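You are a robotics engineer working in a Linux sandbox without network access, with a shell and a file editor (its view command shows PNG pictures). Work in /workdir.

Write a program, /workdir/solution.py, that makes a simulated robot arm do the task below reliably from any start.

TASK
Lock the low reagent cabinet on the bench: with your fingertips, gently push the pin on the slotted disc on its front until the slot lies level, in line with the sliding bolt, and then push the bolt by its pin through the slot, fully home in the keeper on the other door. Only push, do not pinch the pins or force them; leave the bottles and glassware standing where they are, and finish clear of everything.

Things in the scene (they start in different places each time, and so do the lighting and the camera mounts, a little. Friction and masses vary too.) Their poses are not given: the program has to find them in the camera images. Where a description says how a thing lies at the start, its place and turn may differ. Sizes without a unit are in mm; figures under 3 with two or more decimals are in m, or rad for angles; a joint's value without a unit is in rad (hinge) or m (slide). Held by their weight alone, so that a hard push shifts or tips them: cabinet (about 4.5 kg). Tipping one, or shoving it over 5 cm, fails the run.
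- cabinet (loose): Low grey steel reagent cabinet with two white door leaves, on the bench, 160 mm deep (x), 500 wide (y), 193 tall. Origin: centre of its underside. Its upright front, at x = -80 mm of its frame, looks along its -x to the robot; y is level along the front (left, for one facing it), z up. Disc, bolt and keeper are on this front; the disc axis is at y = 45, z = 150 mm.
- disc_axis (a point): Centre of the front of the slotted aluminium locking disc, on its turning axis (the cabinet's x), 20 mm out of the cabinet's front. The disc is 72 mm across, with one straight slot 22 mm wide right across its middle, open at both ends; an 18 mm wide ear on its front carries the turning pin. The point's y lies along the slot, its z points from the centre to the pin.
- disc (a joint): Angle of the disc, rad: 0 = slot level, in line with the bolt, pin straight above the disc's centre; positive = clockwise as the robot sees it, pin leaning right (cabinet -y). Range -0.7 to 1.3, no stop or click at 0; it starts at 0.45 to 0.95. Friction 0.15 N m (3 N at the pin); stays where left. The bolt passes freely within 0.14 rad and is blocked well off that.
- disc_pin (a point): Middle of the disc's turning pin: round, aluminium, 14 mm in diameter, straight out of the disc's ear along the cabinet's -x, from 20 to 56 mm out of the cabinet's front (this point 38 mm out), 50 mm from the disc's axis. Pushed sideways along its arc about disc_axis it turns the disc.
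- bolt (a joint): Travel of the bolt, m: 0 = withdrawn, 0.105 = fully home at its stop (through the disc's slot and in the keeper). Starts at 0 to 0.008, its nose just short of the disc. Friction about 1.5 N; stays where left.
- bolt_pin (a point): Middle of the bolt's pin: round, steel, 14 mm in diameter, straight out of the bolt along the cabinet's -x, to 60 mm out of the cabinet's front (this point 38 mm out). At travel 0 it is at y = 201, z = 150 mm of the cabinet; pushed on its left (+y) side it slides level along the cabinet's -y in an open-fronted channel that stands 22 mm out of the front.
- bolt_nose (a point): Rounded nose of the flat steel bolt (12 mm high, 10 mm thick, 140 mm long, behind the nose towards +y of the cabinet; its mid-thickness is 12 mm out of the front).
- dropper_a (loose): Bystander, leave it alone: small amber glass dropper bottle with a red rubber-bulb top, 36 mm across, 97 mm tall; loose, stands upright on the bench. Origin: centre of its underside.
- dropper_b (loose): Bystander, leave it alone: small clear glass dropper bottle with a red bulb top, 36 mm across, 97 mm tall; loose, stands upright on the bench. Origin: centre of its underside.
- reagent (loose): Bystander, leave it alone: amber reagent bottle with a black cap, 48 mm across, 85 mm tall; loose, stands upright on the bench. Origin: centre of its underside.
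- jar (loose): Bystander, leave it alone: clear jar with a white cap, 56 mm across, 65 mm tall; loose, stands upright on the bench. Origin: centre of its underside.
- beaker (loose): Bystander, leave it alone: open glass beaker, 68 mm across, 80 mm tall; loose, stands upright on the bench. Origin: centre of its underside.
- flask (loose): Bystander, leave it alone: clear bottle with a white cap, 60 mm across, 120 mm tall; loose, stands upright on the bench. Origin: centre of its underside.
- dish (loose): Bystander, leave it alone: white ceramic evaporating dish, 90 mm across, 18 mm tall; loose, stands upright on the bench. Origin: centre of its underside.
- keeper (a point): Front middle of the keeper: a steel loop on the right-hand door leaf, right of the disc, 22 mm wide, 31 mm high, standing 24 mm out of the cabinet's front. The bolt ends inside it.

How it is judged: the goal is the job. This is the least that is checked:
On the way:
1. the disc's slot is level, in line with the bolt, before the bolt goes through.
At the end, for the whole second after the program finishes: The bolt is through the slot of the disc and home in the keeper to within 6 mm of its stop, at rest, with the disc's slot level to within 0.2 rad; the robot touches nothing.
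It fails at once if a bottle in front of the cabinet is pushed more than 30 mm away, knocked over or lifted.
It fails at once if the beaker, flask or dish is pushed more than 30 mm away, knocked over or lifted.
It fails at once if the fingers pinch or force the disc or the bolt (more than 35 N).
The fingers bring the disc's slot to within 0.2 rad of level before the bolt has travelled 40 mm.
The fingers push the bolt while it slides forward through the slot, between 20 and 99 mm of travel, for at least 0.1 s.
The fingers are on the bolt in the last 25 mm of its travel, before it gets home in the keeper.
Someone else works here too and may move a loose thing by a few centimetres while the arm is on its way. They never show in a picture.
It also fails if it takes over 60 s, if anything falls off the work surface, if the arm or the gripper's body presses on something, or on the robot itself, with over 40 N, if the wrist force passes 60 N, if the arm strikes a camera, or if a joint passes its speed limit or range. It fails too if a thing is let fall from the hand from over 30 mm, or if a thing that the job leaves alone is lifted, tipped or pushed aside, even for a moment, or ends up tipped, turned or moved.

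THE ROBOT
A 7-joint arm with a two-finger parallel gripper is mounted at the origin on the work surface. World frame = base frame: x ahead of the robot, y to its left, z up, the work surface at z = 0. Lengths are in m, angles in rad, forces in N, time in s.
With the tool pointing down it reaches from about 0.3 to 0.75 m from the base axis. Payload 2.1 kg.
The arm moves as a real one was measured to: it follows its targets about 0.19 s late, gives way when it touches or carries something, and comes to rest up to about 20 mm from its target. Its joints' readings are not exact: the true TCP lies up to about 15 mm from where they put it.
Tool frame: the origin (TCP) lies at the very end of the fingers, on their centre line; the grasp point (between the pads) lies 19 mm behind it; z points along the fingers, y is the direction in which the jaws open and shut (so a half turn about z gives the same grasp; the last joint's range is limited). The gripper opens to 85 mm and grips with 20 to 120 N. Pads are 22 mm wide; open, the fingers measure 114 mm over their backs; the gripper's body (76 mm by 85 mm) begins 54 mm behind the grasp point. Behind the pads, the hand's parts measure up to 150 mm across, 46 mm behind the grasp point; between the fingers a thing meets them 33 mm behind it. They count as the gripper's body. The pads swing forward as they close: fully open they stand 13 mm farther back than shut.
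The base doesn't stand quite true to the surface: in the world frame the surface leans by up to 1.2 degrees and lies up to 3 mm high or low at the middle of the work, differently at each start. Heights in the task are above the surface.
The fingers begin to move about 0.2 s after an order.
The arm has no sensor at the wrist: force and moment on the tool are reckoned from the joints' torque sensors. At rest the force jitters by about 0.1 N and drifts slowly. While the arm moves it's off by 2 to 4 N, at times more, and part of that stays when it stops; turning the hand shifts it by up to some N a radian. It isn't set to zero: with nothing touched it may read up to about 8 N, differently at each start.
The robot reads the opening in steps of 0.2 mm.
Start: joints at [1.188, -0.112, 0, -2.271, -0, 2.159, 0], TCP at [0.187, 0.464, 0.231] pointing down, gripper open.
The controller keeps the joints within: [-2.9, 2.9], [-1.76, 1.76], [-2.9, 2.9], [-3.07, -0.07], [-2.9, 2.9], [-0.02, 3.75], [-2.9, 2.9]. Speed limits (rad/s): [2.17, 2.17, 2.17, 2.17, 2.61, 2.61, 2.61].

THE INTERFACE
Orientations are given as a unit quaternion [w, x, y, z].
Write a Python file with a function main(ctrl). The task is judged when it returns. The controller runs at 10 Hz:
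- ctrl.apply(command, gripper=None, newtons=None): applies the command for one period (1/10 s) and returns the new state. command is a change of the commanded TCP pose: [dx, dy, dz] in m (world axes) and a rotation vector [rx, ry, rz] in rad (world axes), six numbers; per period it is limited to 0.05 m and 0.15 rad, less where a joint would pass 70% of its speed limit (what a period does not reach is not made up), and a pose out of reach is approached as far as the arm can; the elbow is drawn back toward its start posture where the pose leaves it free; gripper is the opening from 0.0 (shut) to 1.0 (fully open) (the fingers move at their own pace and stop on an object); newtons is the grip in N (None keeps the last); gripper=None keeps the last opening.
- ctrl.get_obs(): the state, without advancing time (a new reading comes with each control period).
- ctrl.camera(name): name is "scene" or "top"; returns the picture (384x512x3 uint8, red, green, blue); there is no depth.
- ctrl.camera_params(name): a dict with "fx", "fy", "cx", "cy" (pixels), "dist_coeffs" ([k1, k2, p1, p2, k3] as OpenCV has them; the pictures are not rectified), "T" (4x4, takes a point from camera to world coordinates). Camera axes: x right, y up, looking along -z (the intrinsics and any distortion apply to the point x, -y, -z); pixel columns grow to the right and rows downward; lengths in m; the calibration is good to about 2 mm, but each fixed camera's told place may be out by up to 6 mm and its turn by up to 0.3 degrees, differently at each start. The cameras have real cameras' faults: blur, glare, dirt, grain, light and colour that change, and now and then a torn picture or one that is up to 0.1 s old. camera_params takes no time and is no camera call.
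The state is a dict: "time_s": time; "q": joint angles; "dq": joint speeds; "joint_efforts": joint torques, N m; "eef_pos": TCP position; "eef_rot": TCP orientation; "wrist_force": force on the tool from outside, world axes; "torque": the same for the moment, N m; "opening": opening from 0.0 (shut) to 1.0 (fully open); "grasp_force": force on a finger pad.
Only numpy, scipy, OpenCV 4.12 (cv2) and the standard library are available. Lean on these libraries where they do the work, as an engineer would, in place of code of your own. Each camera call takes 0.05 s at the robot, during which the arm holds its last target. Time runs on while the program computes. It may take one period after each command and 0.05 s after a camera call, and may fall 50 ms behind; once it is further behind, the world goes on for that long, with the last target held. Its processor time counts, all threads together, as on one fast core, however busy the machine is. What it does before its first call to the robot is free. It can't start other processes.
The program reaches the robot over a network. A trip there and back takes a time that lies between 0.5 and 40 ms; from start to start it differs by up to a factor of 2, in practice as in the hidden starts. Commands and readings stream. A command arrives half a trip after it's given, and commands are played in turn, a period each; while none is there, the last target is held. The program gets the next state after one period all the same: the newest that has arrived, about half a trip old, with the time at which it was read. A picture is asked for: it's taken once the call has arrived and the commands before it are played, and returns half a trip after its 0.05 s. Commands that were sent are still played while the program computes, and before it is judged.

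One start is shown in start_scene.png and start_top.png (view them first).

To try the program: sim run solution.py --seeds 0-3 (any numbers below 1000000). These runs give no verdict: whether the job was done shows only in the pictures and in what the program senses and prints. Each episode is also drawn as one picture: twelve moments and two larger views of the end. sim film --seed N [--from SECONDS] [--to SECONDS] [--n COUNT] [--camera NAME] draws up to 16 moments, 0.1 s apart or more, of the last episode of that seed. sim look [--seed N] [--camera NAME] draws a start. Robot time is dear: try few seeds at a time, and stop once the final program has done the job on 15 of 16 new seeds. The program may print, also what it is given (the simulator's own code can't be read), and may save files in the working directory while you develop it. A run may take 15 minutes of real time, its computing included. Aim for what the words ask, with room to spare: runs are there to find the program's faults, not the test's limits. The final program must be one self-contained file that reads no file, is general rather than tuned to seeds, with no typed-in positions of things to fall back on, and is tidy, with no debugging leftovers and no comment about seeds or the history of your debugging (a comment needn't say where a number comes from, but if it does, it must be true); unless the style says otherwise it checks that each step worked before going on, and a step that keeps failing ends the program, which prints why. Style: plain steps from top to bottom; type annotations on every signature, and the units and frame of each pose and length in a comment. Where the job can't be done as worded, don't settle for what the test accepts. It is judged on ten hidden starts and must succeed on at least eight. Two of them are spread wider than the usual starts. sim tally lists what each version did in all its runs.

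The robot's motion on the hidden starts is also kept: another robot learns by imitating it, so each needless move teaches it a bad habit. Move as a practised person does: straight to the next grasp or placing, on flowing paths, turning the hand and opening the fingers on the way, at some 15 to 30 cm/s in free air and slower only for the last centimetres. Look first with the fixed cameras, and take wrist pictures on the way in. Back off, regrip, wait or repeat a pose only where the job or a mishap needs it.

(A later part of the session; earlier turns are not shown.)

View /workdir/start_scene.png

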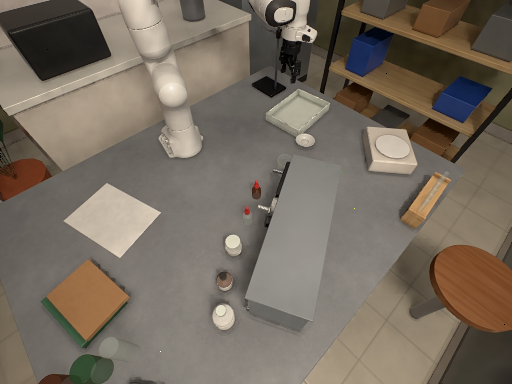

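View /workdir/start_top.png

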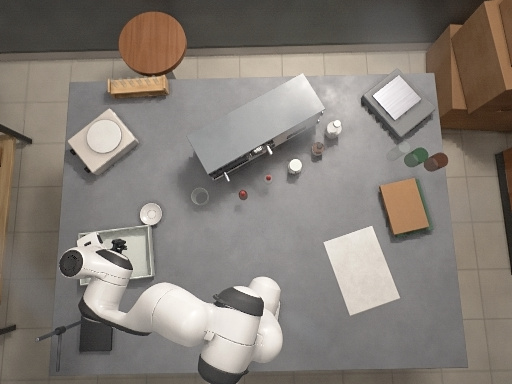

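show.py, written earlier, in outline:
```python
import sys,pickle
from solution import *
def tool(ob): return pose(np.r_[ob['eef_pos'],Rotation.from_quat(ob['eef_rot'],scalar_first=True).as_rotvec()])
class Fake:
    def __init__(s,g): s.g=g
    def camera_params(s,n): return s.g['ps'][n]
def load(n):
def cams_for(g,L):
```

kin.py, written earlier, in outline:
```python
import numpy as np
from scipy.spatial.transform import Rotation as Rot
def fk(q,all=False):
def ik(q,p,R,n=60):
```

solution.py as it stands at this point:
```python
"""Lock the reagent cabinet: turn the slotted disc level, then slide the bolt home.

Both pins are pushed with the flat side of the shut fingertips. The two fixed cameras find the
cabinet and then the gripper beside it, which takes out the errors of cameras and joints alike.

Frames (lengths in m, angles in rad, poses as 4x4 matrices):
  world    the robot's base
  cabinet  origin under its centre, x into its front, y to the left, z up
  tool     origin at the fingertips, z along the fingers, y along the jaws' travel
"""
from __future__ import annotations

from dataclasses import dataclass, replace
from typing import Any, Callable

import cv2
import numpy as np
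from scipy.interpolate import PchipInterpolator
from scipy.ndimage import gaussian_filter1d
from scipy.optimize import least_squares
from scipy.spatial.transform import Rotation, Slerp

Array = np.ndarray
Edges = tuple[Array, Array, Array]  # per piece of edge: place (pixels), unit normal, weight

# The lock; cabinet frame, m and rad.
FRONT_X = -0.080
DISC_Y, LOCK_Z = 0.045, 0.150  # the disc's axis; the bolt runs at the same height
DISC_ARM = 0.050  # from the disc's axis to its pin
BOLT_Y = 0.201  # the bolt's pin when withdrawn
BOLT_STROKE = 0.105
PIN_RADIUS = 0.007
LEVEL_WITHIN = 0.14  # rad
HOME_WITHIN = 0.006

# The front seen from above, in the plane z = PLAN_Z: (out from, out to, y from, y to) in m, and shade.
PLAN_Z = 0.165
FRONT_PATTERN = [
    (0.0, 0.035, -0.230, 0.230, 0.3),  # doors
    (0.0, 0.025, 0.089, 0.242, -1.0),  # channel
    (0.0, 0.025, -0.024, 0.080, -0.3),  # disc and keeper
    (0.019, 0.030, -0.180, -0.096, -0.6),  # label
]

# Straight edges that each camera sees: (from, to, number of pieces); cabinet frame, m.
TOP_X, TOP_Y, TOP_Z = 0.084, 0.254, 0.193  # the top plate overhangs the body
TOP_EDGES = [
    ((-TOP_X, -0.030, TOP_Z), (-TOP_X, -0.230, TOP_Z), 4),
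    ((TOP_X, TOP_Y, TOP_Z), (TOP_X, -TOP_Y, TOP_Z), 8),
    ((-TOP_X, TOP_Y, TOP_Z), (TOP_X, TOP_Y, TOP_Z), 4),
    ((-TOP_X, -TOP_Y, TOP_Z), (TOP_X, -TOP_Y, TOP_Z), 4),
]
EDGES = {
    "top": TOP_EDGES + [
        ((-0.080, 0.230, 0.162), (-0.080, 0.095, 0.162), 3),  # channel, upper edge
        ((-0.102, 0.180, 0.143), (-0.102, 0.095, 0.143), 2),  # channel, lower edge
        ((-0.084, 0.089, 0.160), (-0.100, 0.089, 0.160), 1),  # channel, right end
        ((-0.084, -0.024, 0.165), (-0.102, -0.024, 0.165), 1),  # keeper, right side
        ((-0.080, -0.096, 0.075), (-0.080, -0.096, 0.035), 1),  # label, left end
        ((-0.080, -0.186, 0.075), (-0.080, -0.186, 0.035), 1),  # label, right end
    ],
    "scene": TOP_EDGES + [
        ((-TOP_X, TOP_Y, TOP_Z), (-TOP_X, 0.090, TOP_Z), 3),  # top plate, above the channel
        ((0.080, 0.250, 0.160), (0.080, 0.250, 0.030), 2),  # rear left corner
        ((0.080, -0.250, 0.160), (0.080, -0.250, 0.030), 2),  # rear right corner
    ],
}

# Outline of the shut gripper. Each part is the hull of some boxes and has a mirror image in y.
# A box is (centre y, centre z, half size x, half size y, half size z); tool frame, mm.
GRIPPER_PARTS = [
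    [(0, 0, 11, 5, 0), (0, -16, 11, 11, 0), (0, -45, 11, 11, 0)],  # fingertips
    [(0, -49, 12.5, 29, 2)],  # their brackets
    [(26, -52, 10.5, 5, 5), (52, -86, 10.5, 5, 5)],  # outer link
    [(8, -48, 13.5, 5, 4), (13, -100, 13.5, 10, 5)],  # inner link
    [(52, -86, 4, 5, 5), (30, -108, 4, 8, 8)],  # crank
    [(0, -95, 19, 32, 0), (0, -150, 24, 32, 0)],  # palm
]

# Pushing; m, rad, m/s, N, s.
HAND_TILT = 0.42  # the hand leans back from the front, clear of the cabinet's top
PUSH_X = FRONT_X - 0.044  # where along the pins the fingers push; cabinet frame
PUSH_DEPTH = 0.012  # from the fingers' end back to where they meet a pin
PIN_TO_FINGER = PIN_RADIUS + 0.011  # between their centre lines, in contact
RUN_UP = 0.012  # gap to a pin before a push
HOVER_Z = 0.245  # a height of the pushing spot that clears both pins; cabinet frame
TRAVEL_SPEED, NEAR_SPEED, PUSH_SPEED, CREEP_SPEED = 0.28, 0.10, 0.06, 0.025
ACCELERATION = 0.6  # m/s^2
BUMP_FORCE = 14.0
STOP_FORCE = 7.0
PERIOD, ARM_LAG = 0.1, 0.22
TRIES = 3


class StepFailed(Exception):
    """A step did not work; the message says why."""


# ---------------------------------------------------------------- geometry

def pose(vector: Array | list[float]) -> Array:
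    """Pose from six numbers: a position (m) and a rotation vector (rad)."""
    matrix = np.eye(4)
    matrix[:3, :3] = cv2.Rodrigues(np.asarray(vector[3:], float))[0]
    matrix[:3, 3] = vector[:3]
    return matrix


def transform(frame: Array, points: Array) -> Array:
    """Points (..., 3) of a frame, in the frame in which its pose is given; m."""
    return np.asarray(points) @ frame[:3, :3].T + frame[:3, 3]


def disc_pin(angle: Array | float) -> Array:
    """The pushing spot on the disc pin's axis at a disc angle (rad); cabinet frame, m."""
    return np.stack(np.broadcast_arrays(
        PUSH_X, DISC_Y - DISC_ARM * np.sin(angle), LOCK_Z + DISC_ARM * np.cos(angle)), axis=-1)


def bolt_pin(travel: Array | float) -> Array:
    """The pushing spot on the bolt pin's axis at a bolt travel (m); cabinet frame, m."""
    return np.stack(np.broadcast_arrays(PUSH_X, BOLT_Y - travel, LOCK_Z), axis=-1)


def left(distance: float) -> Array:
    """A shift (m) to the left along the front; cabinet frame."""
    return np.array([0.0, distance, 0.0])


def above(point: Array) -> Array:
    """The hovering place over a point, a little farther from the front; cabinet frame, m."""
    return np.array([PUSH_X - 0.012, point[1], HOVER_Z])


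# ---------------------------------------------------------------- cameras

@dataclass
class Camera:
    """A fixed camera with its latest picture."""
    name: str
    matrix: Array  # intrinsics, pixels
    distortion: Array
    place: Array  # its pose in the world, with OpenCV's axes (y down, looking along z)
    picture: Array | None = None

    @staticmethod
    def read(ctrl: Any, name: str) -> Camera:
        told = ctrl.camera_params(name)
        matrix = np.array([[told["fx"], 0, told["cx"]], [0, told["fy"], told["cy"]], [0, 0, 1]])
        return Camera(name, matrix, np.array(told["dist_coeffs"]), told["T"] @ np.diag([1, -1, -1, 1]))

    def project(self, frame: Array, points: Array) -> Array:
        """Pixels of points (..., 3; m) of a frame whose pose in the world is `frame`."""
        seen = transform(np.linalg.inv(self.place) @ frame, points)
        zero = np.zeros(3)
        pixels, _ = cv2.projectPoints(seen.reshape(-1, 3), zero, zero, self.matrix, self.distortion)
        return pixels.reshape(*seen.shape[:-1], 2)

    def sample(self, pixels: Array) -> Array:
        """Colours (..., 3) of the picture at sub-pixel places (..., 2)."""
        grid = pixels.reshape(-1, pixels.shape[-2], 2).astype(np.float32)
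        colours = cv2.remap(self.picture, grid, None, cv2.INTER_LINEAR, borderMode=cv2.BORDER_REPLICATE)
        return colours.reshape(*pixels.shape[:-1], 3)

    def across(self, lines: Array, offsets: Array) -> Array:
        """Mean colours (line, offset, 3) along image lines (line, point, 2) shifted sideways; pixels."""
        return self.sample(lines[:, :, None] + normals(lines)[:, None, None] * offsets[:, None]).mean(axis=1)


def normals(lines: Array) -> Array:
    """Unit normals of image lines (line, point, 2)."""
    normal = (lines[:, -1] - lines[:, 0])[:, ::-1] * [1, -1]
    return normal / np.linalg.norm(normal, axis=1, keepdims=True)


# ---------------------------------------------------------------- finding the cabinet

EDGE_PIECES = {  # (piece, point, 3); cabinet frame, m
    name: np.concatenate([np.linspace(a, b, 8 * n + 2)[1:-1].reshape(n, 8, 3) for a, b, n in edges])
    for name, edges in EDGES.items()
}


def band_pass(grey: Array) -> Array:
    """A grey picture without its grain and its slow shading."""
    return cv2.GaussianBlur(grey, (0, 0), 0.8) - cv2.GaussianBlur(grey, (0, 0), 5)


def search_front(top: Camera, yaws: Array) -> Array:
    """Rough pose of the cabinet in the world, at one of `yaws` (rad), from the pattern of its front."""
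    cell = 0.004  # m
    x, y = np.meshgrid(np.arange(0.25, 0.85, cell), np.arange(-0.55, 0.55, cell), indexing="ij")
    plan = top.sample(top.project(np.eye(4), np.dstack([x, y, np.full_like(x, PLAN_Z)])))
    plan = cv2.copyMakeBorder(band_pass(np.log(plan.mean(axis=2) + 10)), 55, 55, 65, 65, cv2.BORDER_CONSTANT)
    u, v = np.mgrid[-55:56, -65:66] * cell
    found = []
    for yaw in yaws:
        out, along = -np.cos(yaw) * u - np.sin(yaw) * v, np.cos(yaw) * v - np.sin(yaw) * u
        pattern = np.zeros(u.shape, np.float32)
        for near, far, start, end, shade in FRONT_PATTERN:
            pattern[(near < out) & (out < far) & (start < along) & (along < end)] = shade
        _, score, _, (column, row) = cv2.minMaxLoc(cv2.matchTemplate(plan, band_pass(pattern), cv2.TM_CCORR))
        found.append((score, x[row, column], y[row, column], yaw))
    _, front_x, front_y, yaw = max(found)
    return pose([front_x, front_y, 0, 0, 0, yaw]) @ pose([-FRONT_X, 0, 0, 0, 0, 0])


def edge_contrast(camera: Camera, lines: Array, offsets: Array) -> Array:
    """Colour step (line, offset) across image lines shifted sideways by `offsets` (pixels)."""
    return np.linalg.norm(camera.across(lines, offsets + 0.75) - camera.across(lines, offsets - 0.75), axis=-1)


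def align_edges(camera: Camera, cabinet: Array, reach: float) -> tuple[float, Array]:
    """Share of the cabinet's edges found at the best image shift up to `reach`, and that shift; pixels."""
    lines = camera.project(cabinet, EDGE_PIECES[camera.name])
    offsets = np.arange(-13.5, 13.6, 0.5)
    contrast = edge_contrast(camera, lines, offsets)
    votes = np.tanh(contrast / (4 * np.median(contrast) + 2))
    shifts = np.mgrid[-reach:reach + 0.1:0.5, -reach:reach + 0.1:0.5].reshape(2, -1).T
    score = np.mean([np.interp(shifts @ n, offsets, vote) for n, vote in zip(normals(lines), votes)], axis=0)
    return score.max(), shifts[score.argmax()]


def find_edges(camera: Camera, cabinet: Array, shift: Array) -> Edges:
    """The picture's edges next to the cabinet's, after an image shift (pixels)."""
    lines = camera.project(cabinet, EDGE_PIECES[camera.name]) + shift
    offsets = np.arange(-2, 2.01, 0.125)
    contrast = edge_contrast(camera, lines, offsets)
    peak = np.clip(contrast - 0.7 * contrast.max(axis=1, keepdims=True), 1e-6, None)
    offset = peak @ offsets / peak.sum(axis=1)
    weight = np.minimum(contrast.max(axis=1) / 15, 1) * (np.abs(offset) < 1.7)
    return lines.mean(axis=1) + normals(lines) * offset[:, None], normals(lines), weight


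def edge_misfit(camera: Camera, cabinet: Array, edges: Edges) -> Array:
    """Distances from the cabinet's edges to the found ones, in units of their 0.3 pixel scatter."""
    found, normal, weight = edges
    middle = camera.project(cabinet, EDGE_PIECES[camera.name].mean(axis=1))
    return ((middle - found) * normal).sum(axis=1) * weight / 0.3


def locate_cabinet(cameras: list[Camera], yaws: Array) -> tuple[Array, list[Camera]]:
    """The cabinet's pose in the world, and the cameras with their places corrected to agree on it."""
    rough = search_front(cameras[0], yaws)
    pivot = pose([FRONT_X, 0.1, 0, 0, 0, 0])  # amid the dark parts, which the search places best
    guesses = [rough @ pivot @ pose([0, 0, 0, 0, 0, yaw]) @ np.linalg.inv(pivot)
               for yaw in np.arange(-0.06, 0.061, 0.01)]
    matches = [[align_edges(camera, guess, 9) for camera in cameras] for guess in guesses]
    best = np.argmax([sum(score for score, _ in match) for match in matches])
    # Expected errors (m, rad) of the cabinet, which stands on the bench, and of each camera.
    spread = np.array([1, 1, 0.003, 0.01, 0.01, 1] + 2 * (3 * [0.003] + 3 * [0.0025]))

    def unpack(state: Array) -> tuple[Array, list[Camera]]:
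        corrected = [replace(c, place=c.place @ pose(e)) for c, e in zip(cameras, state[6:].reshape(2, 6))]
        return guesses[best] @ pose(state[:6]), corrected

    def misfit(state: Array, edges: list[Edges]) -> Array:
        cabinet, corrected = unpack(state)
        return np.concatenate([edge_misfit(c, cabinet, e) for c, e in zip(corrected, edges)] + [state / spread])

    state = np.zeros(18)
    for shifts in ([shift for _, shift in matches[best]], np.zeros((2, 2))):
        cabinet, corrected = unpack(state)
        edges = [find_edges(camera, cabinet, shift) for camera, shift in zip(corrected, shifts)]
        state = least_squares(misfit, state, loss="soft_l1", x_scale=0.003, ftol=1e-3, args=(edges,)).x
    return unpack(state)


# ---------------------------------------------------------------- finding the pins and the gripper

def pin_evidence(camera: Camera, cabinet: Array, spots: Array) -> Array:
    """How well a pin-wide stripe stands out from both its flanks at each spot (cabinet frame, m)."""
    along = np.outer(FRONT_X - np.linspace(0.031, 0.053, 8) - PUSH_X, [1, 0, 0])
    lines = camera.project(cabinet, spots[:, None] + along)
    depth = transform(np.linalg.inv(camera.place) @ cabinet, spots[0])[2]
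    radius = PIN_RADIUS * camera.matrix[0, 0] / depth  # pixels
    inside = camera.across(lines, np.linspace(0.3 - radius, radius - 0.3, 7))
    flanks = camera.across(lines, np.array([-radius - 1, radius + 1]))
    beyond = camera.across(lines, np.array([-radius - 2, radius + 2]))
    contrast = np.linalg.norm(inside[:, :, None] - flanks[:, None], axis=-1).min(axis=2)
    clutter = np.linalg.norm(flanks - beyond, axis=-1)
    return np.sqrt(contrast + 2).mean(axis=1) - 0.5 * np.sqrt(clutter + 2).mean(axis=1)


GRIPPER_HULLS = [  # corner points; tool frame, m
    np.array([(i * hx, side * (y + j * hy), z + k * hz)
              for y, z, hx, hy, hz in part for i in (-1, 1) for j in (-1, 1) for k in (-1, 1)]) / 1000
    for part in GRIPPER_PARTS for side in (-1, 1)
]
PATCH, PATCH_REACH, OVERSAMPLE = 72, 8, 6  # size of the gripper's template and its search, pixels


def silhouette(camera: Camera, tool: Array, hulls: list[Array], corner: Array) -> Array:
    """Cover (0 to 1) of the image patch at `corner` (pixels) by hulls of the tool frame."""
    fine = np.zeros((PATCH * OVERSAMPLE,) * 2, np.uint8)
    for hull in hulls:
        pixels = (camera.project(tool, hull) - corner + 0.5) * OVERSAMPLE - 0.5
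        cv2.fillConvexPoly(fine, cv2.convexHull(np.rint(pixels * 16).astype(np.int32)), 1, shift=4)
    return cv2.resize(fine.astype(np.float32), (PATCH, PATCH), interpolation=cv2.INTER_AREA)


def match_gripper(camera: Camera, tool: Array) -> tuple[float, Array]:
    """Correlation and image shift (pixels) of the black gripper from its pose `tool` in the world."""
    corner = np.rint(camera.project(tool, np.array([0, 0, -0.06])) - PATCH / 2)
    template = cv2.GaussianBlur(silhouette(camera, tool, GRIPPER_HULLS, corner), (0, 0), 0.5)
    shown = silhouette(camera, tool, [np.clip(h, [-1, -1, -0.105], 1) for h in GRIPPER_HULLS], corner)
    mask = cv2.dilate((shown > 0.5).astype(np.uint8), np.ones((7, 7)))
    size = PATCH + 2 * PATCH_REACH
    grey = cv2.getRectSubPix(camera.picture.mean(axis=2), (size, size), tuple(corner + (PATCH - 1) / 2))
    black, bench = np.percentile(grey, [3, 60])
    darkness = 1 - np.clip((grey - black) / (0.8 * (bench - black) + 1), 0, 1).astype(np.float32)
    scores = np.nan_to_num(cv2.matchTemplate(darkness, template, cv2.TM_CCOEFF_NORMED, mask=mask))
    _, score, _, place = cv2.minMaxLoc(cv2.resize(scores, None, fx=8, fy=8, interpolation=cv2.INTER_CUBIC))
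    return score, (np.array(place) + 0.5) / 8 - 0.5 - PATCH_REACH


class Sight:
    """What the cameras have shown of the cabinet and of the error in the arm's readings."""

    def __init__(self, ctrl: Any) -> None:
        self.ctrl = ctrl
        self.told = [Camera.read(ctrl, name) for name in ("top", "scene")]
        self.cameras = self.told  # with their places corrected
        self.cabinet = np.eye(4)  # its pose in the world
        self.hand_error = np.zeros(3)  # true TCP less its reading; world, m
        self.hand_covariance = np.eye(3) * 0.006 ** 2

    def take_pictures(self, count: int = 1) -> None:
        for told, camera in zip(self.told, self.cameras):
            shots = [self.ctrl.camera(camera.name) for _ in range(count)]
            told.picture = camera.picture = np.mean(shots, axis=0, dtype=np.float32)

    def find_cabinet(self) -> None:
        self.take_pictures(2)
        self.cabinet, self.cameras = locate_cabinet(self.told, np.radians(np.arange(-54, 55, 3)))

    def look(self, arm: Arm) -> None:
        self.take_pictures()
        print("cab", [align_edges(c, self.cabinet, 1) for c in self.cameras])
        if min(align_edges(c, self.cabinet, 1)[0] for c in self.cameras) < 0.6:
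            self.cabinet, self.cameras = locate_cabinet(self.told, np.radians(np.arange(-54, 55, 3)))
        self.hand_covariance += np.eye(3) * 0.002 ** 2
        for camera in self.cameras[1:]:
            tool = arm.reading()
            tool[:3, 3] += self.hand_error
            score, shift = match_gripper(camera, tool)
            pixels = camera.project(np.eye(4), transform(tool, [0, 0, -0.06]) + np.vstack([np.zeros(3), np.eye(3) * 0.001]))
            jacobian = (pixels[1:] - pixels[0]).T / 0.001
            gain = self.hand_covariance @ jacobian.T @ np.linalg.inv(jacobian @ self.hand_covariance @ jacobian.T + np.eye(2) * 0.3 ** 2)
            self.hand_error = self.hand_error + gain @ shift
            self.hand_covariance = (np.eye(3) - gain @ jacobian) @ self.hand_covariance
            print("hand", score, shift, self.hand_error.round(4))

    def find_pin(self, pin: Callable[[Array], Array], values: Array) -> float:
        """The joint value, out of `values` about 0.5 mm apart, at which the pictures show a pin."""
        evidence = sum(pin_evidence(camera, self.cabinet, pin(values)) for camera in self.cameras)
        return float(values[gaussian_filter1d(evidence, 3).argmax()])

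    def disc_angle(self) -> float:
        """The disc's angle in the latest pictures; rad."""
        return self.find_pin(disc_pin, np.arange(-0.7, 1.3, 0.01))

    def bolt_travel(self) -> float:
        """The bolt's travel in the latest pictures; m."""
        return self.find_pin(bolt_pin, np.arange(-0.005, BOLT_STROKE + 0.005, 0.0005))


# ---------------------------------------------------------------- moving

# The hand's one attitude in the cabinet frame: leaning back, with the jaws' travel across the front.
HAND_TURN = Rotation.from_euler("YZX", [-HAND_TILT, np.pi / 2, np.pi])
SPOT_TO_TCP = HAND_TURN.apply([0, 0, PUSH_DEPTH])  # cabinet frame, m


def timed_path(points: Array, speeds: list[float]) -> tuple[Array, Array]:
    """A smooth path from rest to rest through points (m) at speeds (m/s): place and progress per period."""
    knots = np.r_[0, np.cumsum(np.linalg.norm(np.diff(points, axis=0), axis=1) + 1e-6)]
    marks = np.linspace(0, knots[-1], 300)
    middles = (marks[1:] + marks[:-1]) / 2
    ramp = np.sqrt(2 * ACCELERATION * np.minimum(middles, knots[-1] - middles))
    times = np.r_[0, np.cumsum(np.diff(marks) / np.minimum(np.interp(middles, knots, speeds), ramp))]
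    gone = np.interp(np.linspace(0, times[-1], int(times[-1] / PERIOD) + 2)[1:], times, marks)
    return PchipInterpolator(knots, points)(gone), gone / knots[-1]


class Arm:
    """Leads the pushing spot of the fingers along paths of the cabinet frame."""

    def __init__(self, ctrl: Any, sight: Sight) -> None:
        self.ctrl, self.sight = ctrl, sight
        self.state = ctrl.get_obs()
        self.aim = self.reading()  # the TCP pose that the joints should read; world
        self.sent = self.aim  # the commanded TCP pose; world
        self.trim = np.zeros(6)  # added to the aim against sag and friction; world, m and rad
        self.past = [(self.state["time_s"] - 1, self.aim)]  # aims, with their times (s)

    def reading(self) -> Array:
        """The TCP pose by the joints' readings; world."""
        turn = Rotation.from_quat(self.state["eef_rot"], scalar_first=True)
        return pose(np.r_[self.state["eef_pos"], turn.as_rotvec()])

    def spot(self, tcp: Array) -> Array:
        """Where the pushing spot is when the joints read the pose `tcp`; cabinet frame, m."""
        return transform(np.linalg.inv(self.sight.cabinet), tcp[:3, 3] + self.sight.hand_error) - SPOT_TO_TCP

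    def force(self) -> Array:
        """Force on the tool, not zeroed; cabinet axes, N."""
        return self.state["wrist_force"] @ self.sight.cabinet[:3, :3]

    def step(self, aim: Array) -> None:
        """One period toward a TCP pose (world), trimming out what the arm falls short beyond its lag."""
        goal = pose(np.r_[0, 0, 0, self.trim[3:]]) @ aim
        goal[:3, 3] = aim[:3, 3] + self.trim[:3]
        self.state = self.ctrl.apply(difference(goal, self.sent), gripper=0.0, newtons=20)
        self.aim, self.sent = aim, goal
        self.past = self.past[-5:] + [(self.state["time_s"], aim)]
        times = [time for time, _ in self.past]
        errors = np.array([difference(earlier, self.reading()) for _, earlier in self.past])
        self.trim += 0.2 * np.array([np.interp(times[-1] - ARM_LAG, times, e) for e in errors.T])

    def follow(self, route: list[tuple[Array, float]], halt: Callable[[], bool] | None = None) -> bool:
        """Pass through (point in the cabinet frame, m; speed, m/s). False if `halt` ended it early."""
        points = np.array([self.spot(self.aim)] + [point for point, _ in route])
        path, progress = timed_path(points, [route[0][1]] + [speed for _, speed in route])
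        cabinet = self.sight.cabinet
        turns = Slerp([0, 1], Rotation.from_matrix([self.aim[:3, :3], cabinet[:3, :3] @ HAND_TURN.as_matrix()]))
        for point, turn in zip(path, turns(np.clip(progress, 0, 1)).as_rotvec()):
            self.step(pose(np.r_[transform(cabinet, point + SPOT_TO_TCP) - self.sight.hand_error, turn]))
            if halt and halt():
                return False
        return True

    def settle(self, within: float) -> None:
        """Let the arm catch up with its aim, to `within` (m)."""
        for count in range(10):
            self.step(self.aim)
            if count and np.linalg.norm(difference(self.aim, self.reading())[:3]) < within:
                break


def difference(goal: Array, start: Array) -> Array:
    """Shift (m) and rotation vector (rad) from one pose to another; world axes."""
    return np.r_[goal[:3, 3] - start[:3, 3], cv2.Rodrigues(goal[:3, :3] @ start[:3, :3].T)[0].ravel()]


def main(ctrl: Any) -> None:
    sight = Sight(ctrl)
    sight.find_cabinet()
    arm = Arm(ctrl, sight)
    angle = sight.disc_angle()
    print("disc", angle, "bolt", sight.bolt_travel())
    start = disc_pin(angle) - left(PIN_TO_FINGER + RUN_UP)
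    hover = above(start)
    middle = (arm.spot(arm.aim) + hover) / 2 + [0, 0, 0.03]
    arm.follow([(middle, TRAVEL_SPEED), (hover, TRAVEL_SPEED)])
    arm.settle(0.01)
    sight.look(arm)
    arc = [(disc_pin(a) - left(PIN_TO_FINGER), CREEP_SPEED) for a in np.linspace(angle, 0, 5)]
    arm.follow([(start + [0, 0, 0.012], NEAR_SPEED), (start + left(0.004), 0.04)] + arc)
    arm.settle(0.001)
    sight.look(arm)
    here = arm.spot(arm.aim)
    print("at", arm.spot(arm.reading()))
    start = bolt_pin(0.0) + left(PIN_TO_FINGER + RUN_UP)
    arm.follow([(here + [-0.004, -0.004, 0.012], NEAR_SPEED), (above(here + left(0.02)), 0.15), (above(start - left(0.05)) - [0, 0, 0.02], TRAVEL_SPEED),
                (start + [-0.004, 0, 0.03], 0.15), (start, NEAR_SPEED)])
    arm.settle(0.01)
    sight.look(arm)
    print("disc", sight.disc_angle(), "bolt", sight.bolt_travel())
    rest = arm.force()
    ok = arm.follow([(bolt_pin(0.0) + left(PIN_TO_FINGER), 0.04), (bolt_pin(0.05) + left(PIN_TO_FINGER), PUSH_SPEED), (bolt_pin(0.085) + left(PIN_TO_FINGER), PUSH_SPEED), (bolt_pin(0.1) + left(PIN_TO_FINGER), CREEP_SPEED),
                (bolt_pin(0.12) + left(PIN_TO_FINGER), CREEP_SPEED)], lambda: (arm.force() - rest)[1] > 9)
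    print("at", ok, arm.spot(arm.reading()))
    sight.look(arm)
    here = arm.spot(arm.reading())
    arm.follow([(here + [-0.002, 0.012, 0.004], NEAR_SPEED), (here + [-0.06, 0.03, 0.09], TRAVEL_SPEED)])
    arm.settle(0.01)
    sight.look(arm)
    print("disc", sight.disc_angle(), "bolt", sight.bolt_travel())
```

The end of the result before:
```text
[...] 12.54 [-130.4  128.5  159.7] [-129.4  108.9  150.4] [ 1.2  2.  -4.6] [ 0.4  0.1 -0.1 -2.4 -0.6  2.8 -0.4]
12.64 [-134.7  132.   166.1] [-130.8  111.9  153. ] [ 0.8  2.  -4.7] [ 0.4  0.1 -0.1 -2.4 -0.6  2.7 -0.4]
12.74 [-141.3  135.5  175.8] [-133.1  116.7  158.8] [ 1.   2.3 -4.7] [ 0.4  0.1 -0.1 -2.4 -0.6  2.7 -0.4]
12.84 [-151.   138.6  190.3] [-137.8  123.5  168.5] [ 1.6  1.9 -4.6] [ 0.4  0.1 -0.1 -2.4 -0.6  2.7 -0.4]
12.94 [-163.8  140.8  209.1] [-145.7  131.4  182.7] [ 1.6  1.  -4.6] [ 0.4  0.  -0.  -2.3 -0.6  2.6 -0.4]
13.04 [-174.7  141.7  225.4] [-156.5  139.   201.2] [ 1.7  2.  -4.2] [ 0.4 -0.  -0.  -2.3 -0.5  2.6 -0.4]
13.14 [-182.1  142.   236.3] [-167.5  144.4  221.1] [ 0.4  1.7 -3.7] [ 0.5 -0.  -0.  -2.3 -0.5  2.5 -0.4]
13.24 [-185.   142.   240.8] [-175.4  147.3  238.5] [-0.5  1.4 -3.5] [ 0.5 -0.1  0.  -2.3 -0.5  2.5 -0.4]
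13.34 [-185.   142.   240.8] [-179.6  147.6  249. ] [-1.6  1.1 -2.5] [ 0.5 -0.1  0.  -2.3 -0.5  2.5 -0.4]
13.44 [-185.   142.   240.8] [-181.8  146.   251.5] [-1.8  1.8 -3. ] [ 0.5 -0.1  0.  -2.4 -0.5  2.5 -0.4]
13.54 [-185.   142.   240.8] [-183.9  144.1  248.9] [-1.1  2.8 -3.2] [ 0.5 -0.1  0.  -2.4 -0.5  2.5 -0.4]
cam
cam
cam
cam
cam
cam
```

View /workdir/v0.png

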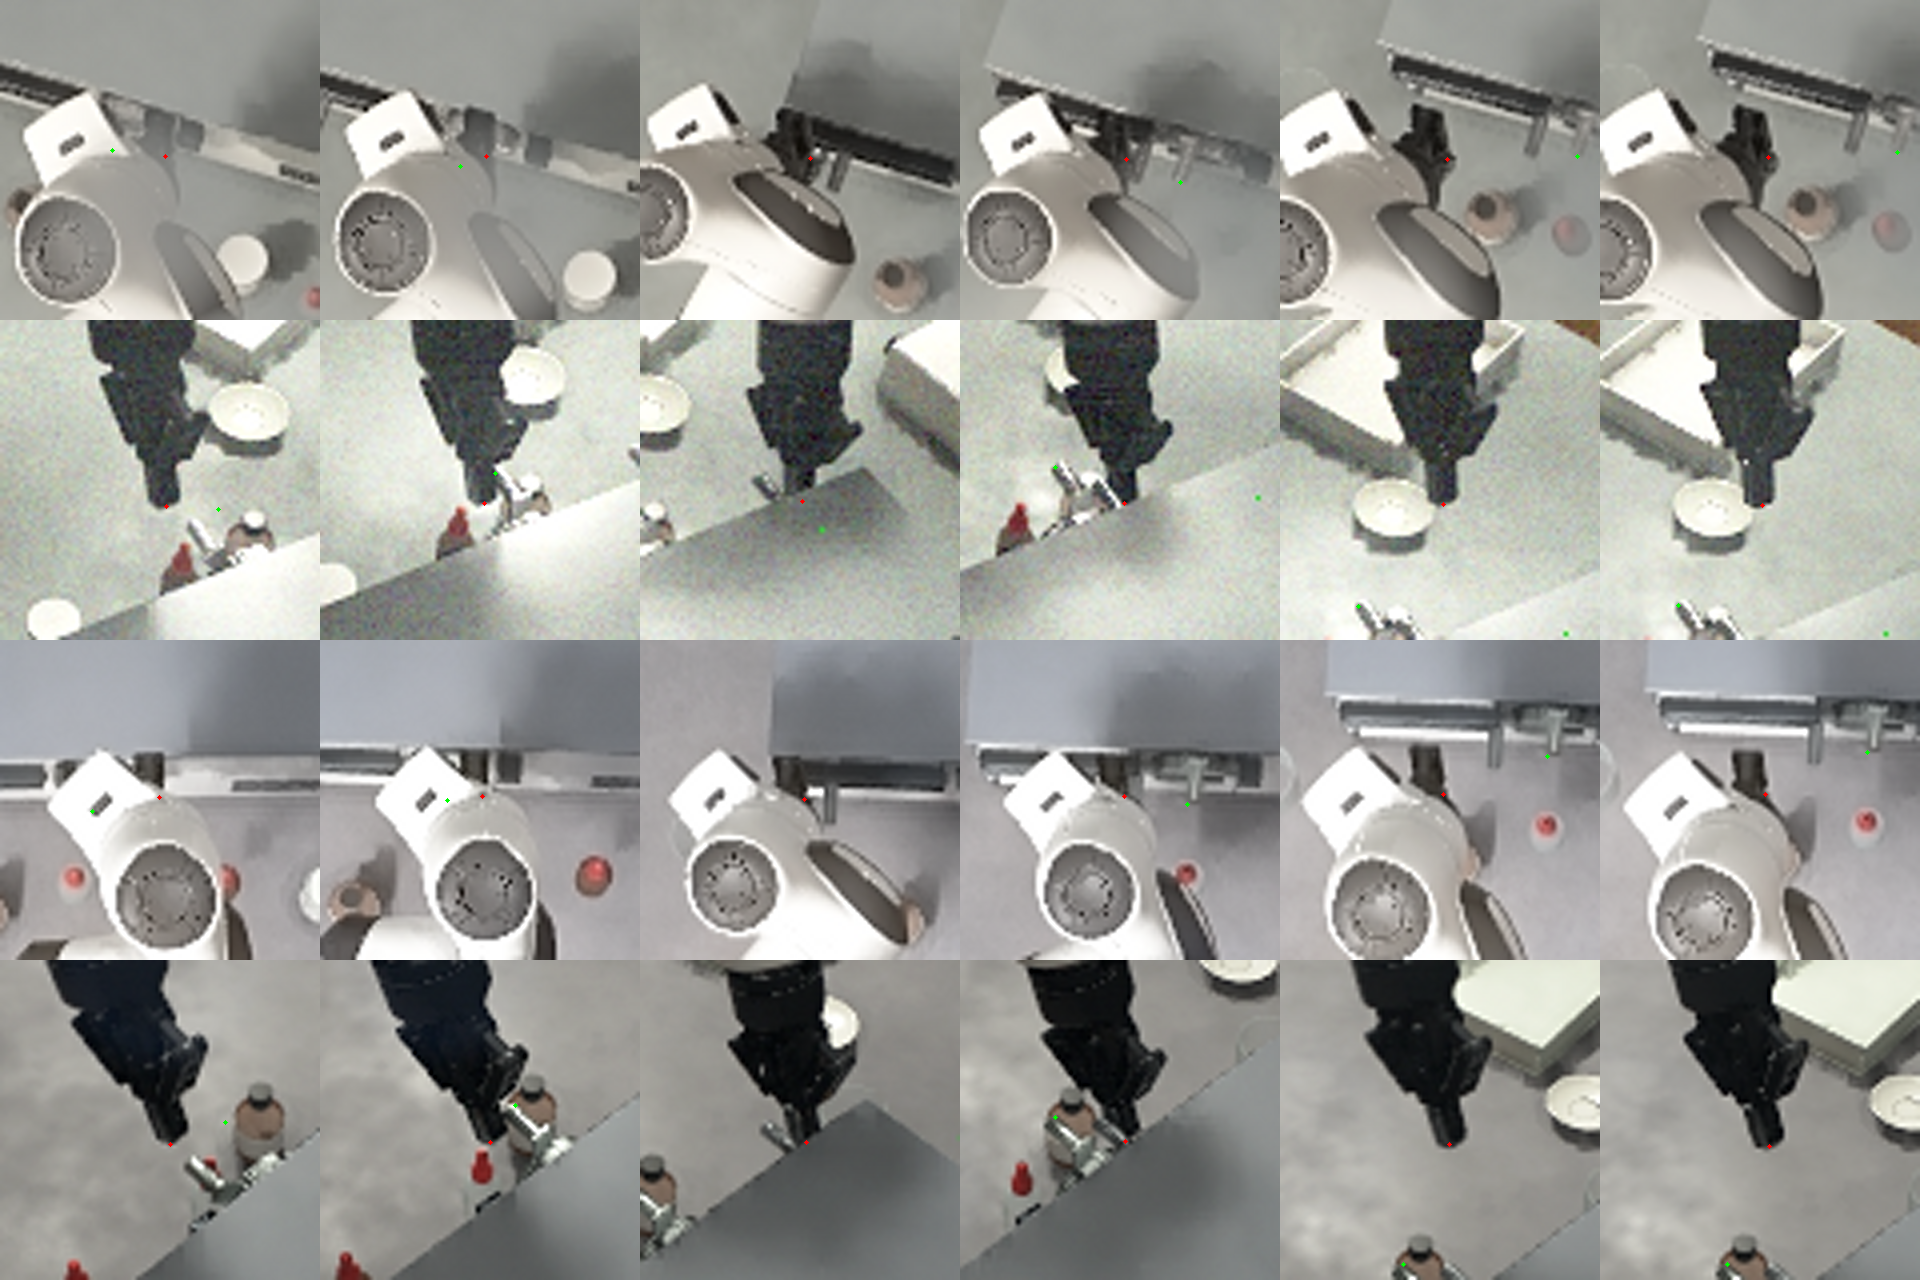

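```bash
cd /workdir; python3 -c "
from show import *; trace(1228)" | sed -n 32,80p | cut -c1-75; cat > fr.py <<'E'
from show import *
import kin,glob
kin.L=.281
X=[];Y=[];G=[]
for gi,n in enumerate((3719,1228)):
    g,_=load(n); A=[e for e in g['ev'] if e[0]=='a']; sent=np.cumsum([e[1][:3] for e in A],0)+[.187,.464,.231]; t=np.array([e[2]['time_s'] for e in A])
    sg=np.zeros(7)
    for k,e in enumerate(A):
        o=e[2];E,Ts=kin.fk(o['q'],1); J=np.array([np.cross(T[:3,2],E[:3,3]-T[:3,3]) for T in Ts]).T
        sg=np.where(abs(o['dq'])>.01,np.sign(o['dq']),sg)
        if (3.9<t[k]<7.3 or t[k]>11.2): continue
        X.append(np.c_[J*sg,J*o['dq'],np.eye(3)*gi,np.eye(3)*(1-gi)]);Y.append(sent[k]-o['eef_pos'])
        
X=np.vstack(X);Y=np.concatenate(Y);w=np.linalg.lstsq(X,Y,rcond=1e-4)[0];print(w*1000,(X@w-Y).std()*1000)
X2=X[:,7:];w=np.linalg.lstsq(X2,Y,rcond=1e-4)[0];print(w*1000,(X2@w-Y).std()*1000)
E
python3 fr.py
cat > pin2.py <<'E'
from show import *
O=[]
for n in sys.argv[1:]:
    g,looks=load(n); row=[]
    for L in (looks[0],looks[int(__import__('os').environ.get('K',3))],looks[-1]):
        cab,cs=locate_cabinet(cams_for(g,L),YA); A=np.arange(-.7,1.3,.01)
        S=[gaussian_filter1d(pin_evidence(c,cab,disc_pin(A)),3) for c in cs]; a0=A[(S[0]+S[1]).argmax()]
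        print(n,np.round([A[s.argmax()]*100 for s in S]+[a0*100]),end=' | ')
        im=np.full((160,200,3),255,'u1');im[:,70]=0
        for s,col in zip(S,((255,0,0),(0,0,255))): cv2.polylines(im,[np.c_[np.arange(len(s)),135-s*15].astype('i4')],False,col)
        row.append(im)
        for c in cs:
            p=disc_pin(a0 if L is looks[0] else 0.); Y,Xx=np.meshgrid(np.linspace(.045,-.045,200),np.linspace(-.078,-.15,160))
            a=cv2.remap(c.picture,c.project(cab,np.dstack([Xx,Y+p[1],Y*0+p[2]])).astype('f4'),None,cv2.INTER_CUBIC).clip(0,255).astype('u1')[...,::-1].copy()
            a[-30:,[84,115]]=(0,0,255); row.append(a)
    print();O.append(np.hstack(row))
cv2.imwrite('v0.png',np.vstack(O))
E
python3 pin2.py 3719 1228
```

View /workdir/v0.png

```text
3.20 [-136.  -18.  245.] [-146.5   -6.6  244.4] [-0.1 -0.7  0.9] [ 0.5 -0.4
3.30 [-136.  -18.  245.] [-140.5  -11.6  242.9] [-0.7 -0.8  0.7] [ 0.5 -0.4
cam
cam
3.54 [-133.2  -15.4  244.5] [-131.8  -12.5  241. ] [-0.7  0.8  0.4] [ 0.5 -
3.64 [-132.   -15.9  241. ] [-130.9  -12.5  240.8] [-0.6  0.9  0.5] [ 0.4 -
3.74 [-129.3  -16.9  232.4] [-129.   -13.3  239.7] [-0.8  1.2  0.4] [ 0.4 -
3.84 [-126.8  -17.6  222.9] [-126.   -15.2  235.9] [-1.3  1.3  0.2] [ 0.4 -
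3.94 [-125.   -17.9  213.5] [-123.   -16.9  228.9] [-0.2  0.4  2.1] [ 0.4 -
4.04 [-124.1  -18.   204.1] [-121.1  -17.8  219.3] [-1.2  0.6  0.8] [ 0.4 -
4.14 [-124.   -17.3  194.4] [-120.4  -18.1  208.4] [-0.4  0.3  0.3] [ 0.4 -
4.24 [-124.   -15.   188.2] [-120.7  -17.7  197.8] [-0.3 -0.6  0. ] [ 0.4 -
4.34 [-124.   -12.6  187.6] [-121.4  -16.1  189.7] [-2.8 -2.1  1.5] [ 0.4 -
4.44 [-124.    -9.   187.6] [-120.6  -16.   187.3] [-3.4 -3.8  2.7] [ 0.4 -
4.54 [-124.    -6.1  187.6] [-120.6  -16.   187.3] [-1.1 -4.  -0.8] [ 0.4 -
4.64 [-124.    -4.   188.2] [-120.7  -15.7  187.6] [-0.8 -5.1 -0.3] [ 0.4 -
4.74 [-124.    -2.1  189.8] [-120.7  -15.3  188.1] [-1.3 -5.6 -0. ] [ 0.4 -
4.84 [-124.    -0.2  191.7] [-120.6  -14.8  188.7] [-2.3 -6.7  1.3] [ 0.3 -
4.94 [-124.     1.8  193.2] [-120.5  -14.3  189.2] [-3.  -7.9  2.1] [ 0.3 -
5.04 [-124.     3.9  194.3] [-120.4  -12.4  190. ] [-2.6 -7.9  2.4] [ 0.3 -
5.14 [-124.     6.1  195.4] [-119.9   -8.3  191.4] [-1.3 -7.2  3.1] [ 0.3 -
5.24 [-124.     8.3  196.4] [-119.3   -2.7  193.2] [-1.3 -6.2  3. ] [ 0.3 -
5.34 [-124.    10.6  197.2] [-118.9    3.1  195.2] [-0.9 -6.2  3.2] [ 0.3 -
5.44 [-124.    12.9  198. ] [-118.6    8.3  197.4] [-0.8 -7.3  4.1] [ 0.3 -
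5.54 [-124.    15.2  198.6] [-118.3   12.4  199.7] [-0.1 -6.9  3.9] [ 0.3 -
5.64 [-124.    17.6  199.1] [-118.2   15.7  201.8] [-0.6 -6.8  3.6] [ 0.2 -
5.74 [-124.    20.   199.5] [-118.    18.9  203.6] [-0.6 -6.7  4.9] [ 0.2 -
5.84 [-124.    22.4  199.7] [-117.9   21.8  205. ] [-0.1 -7.   5. ] [ 0.2 -
5.94 [-124.    24.8  199.9] [-118.1   24.7  205.7] [-0.6 -6.1  5.2] [ 0.2 -
6.04 [-124.   27.  200.] [-119.    27.5  205.5] [-0.4 -6.   5.1] [ 0.2 -0.2
6.14 [-124.   27.  200.] [-120.5   29.9  204.3] [-0.4 -5.   4.1] [ 0.2 -0.2
6.24 [-124.   27.  200.] [-122.2   31.   202.8] [-0.4 -4.5  4.1] [ 0.2 -0.2
6.34 [-124.   27.  200.] [-123.9   31.2  201.3] [-0.9 -3.7  3. ] [ 0.2 -0.2
6.44 [-124.   27.  200.] [-125.6   31.3  199.8] [-0.7 -3.1  3. ] [ 0.2 -0.2
6.54 [-124.   27.  200.] [-126.8   31.4  198.8] [ 0.3 -3.   2.6] [ 0.2 -0.2
6.64 [-124.   27.  200.] [-127.4   31.4  198.3] [ 0.8 -2.6  2.5] [ 0.2 -0.2
6.74 [-124.   27.  200.] [-127.6   31.4  198.3] [ 0.9 -2.3  2.2] [ 0.1 -0.2
6.84 [-124.   27.  200.] [-127.7   31.4  198.2] [ 0.9 -1.8  1.8] [ 0.1 -0.2
6.94 [-124.   27.  200.] [-127.8   31.3  198.2] [ 1.1 -1.4  1.6] [ 0.1 -0.2
cam
cam
7.31 [-130.2   12.5  202.4] [-134.5   16.6  200.6] [ 1.  -1.3  1.7] [ 0.1 -
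7.41 [-131.7   10.5  206.2] [-135.    16.3  200.2] [-0.2 -0.5  1.6] [ 0.1 -
7.51 [-134.2    8.5  214.3] [-136.6   15.8  199.8] [-0.8  0.   0.6] [ 0.1 -
7.61 [-135.    11.2  224.6] [-138.4   15.2  203. ] [-0.8 -0.1 -0.7] [ 0.1 -
7.71 [-135.7   19.2  236.6] [-139.5   17.   211.5] [ 1.  -2.8 -2.3] [ 0.1 -
7.81 [-136.    30.2  244.7] [-139.9   21.3  222.9] [ 0.4 -2.   0.8] [ 0.1 -
7.91 [-136.    42.   244.8] [-138.8   32.4  235.6] [-0.2 -2.1  0.8] [ 0.1 -
8.01 [-136.    56.8  244.2] [-138.7   47.   243.6] [ 0.9 -1.9  1.8] [ 0.1 -
[  2.6   7.1   1.4   7.6  55.9   4.3  -0.  149.8 243.6 189.1 258.6 142.9 248.2  -0.   -1.9  -2.4   5.1  -3.1  -2.8   5.4] 5.985332345812295
[171.7 259.2 193.7 280.2 252.2 251.7  -0.   -0.5  -2.9   6.1  -0.9  -4.2   6.8] 6.320970095390955
3719 [45. 66. 49.] | 3719 [ 2.  8. -6.] | 3719 [-33.   7.   6.] | 
1228 [75. 72. 72.] | 1228 [12. -3. 13.] | 1228 [-70.  -2.   0.] |
```

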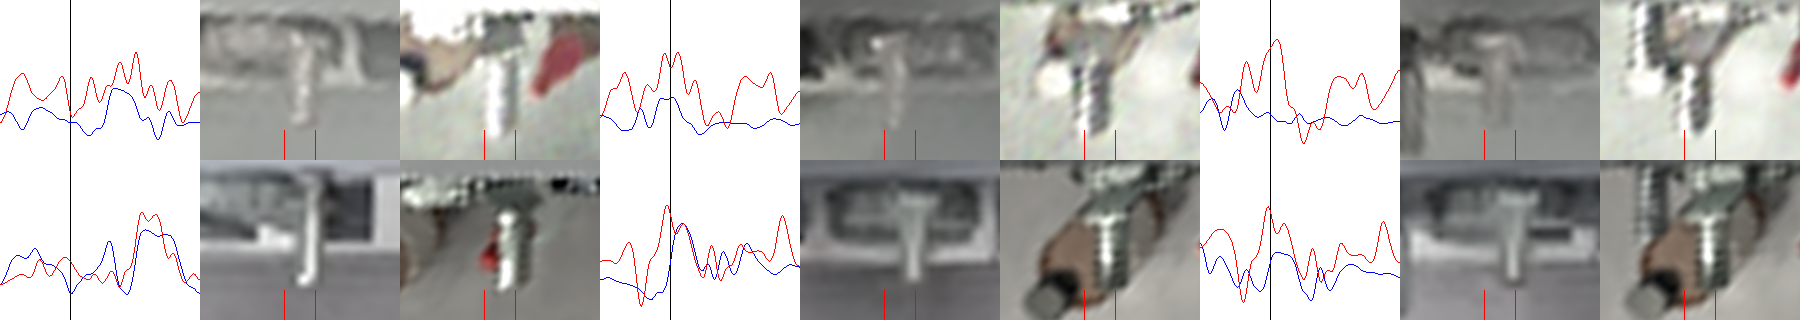

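```bash
cd /workdir; python3 - <<'E'
s=open('solution.py').read()
a=s.index("GRIPPER_HULLS = [");b=s.index("PATCH, PATCH_REACH")
s=s[:a]+'''def hull_points(boxes: list[tuple[float, ...]]) -> Array:
    """Corners (m) of boxes given as (centre y, centre z, half size x, half size y, half size z) in mm."""
    return np.array([(i * hx, y + j * hy, z + k * hz) for y, z, hx, hy, hz in boxes
                     for i in (-1, 1) for j in (-1, 1) for k in (-1, 1)]) / 1000


# Corner points of convex parts; tool frame, m.
GRIPPER_HULLS = [hull_points(part) * [1, side, 1] for part in GRIPPER_PARTS for side in (-1, 1)]
FINGER_HULLS = [np.maximum(hull, [-1, -1, -0.105]) for hull in GRIPPER_HULLS]  # without the palm's far end
WRIST_HULLS = [transform(pose([0, 0, 0, 0, 0, turn]), hull_points([box])) for box, turn in WRIST_PARTS]
'''+s[b:]
s=s.replace('''# Pushing; m''','''# The wrist, which hides most of the gripper from above: (box, its turn about the tool's z in rad).
WRIST_PARTS = [
    ((0, -260, 48, 48, 90), 0.0),
    ((60, -205, 30, 32, 30), -np.pi / 4),  # the grip on the last link
]

# Pushing; m''')
a=s.index("    shown = silhouette");b=s.index("    scores = np.nan_to_num")
s=s[:a]+'''    hidden = silhouette(camera, tool, WRIST_HULLS, corner) > 0
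    shown = (silhouette(camera, tool, FINGER_HULLS, corner) > 0.5) & ~hidden
    mask = cv2.dilate(shown.astype(np.uint8), np.ones((7, 7))) * ~hidden
    size = PATCH + 2 * PATCH_REACH
    grey = cv2.getRectSubPix(camera.picture.mean(axis=2), (size, size), tuple(corner + (PATCH - 1) / 2))
    near = cv2.dilate(np.pad(mask, PATCH_REACH), np.ones((7, 7))) > 0
    black, bench = np.percentile(grey[near], [3, 70])
    darkness = 1 - np.clip((grey - black) / (0.8 * (bench - black) + 1), 0, 1).astype(np.float32)
    global DBG; DBG=(template,mask,darkness,grey)
'''+s[b:]
open('solution.py','w').write(s)
E
cat > hv.py <<'E'
from show import *
import solution,os
O=[]
for n in sys.argv[1:]:
    g,looks=load(n)
    for k in eval(os.environ.get('K','1,2,3,-1')):
        L=looks[k]; cab,cs=locate_cabinet(cams_for(g,L),YA); T=tool(L['ob']); J=[];S=[];sc=[]
        for c in cs:
            s,sh=match_gripper(c,T); t,m,d,gr=solution.DBG
            px=c.project(np.eye(4),transform(T,[0,0,-.06])+np.vstack([np.zeros(3),np.eye(3)*.001])); J.append((px[1:]-px[0]).T);S.append(sh);sc.append(s)
            a=cv2.getRectSubPix(gr,(72,72),tuple(43.5+sh)); a=cv2.cvtColor(cv2.resize(a/a.max()*255,None,fx=6,fy=6,interpolation=cv2.INTER_CUBIC).clip(0,255).astype('u1'),cv2.COLOR_GRAY2BGR)
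            for im,col in ((t,(0,0,255)),(m.astype('f4'),(0,255,0))): cv2.drawContours(a,cv2.findContours((cv2.resize(im,None,fx=6,fy=6)>.5).astype('u1'),1,1)[0],-1,col)
            O.append(cv2.resize(a[70:370,70:370],(235,235),interpolation=cv2.INTER_AREA))
        J=np.vstack(J);S=np.concatenate(S);e=np.linalg.lstsq(J,S,rcond=None)[0]
        print(n,k,np.round(sc,2)*100,S,'err(cab)',e@cab[:3,:3],'res',J@e-S)
while len(O)%8:O.append(O[0]*0)
cv2.imwrite('v0.png',np.vstack([np.hstack(O[i:i+8]) for i in range(0,len(O),8)]))
E
python3 hv.py 3719 1228
```

View /workdir/v0.png

```text
3719 1 [4.2e+38 8.8e+01] [ 6.7 -6.7 -0.6 -0.7] err(cab) [ 22.9 -17.7  31.7] res [-0.3 -0.2 -0.3  0.1]
3719 2 [90. 84.] [-0.8 -0.1 -0.6 -1.2] err(cab) [-2.1  0.5  3.6] res [ 0.4  0.3  0.5 -0.1]
3719 3 [70. 87.] [-0.6  1.6 -1.1 -0.4] err(cab) [-5.6  0.9 -3.5] res [ 0.   0.   0.1 -0. ]
3719 -1 [96. 87.] [-0.8  0.1 -0.6 -0.3] err(cab) [-1.8  1.  -0.2] res [ 0.4  0.4  0.5 -0.1]
1228 1 [95. 89.] [-2.9  1.4  0.7 -1.7] err(cab) [-5.2  8.3 -3.7] res [ 0.5  0.3  0.4 -0.1]
1228 2 [89. 86.] [ 6.3  0.2  0.4 -1.3] err(cab) [  3.6 -11.7  15.4] res [-2.9 -2.  -2.8  0.6]
1228 3 [65. 88.] [-1.1  1.1 -0.3 -0.9] err(cab) [-4.2  3.6 -1.1] res [ 0.1  0.1  0.1 -0. ]
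1228 -1 [94. 90.] [-2.2  0.1  0.2 -0.3] err(cab) [-1.7  5.4 -2.5] res [ 0.6  0.5  0.7 -0.1]
```

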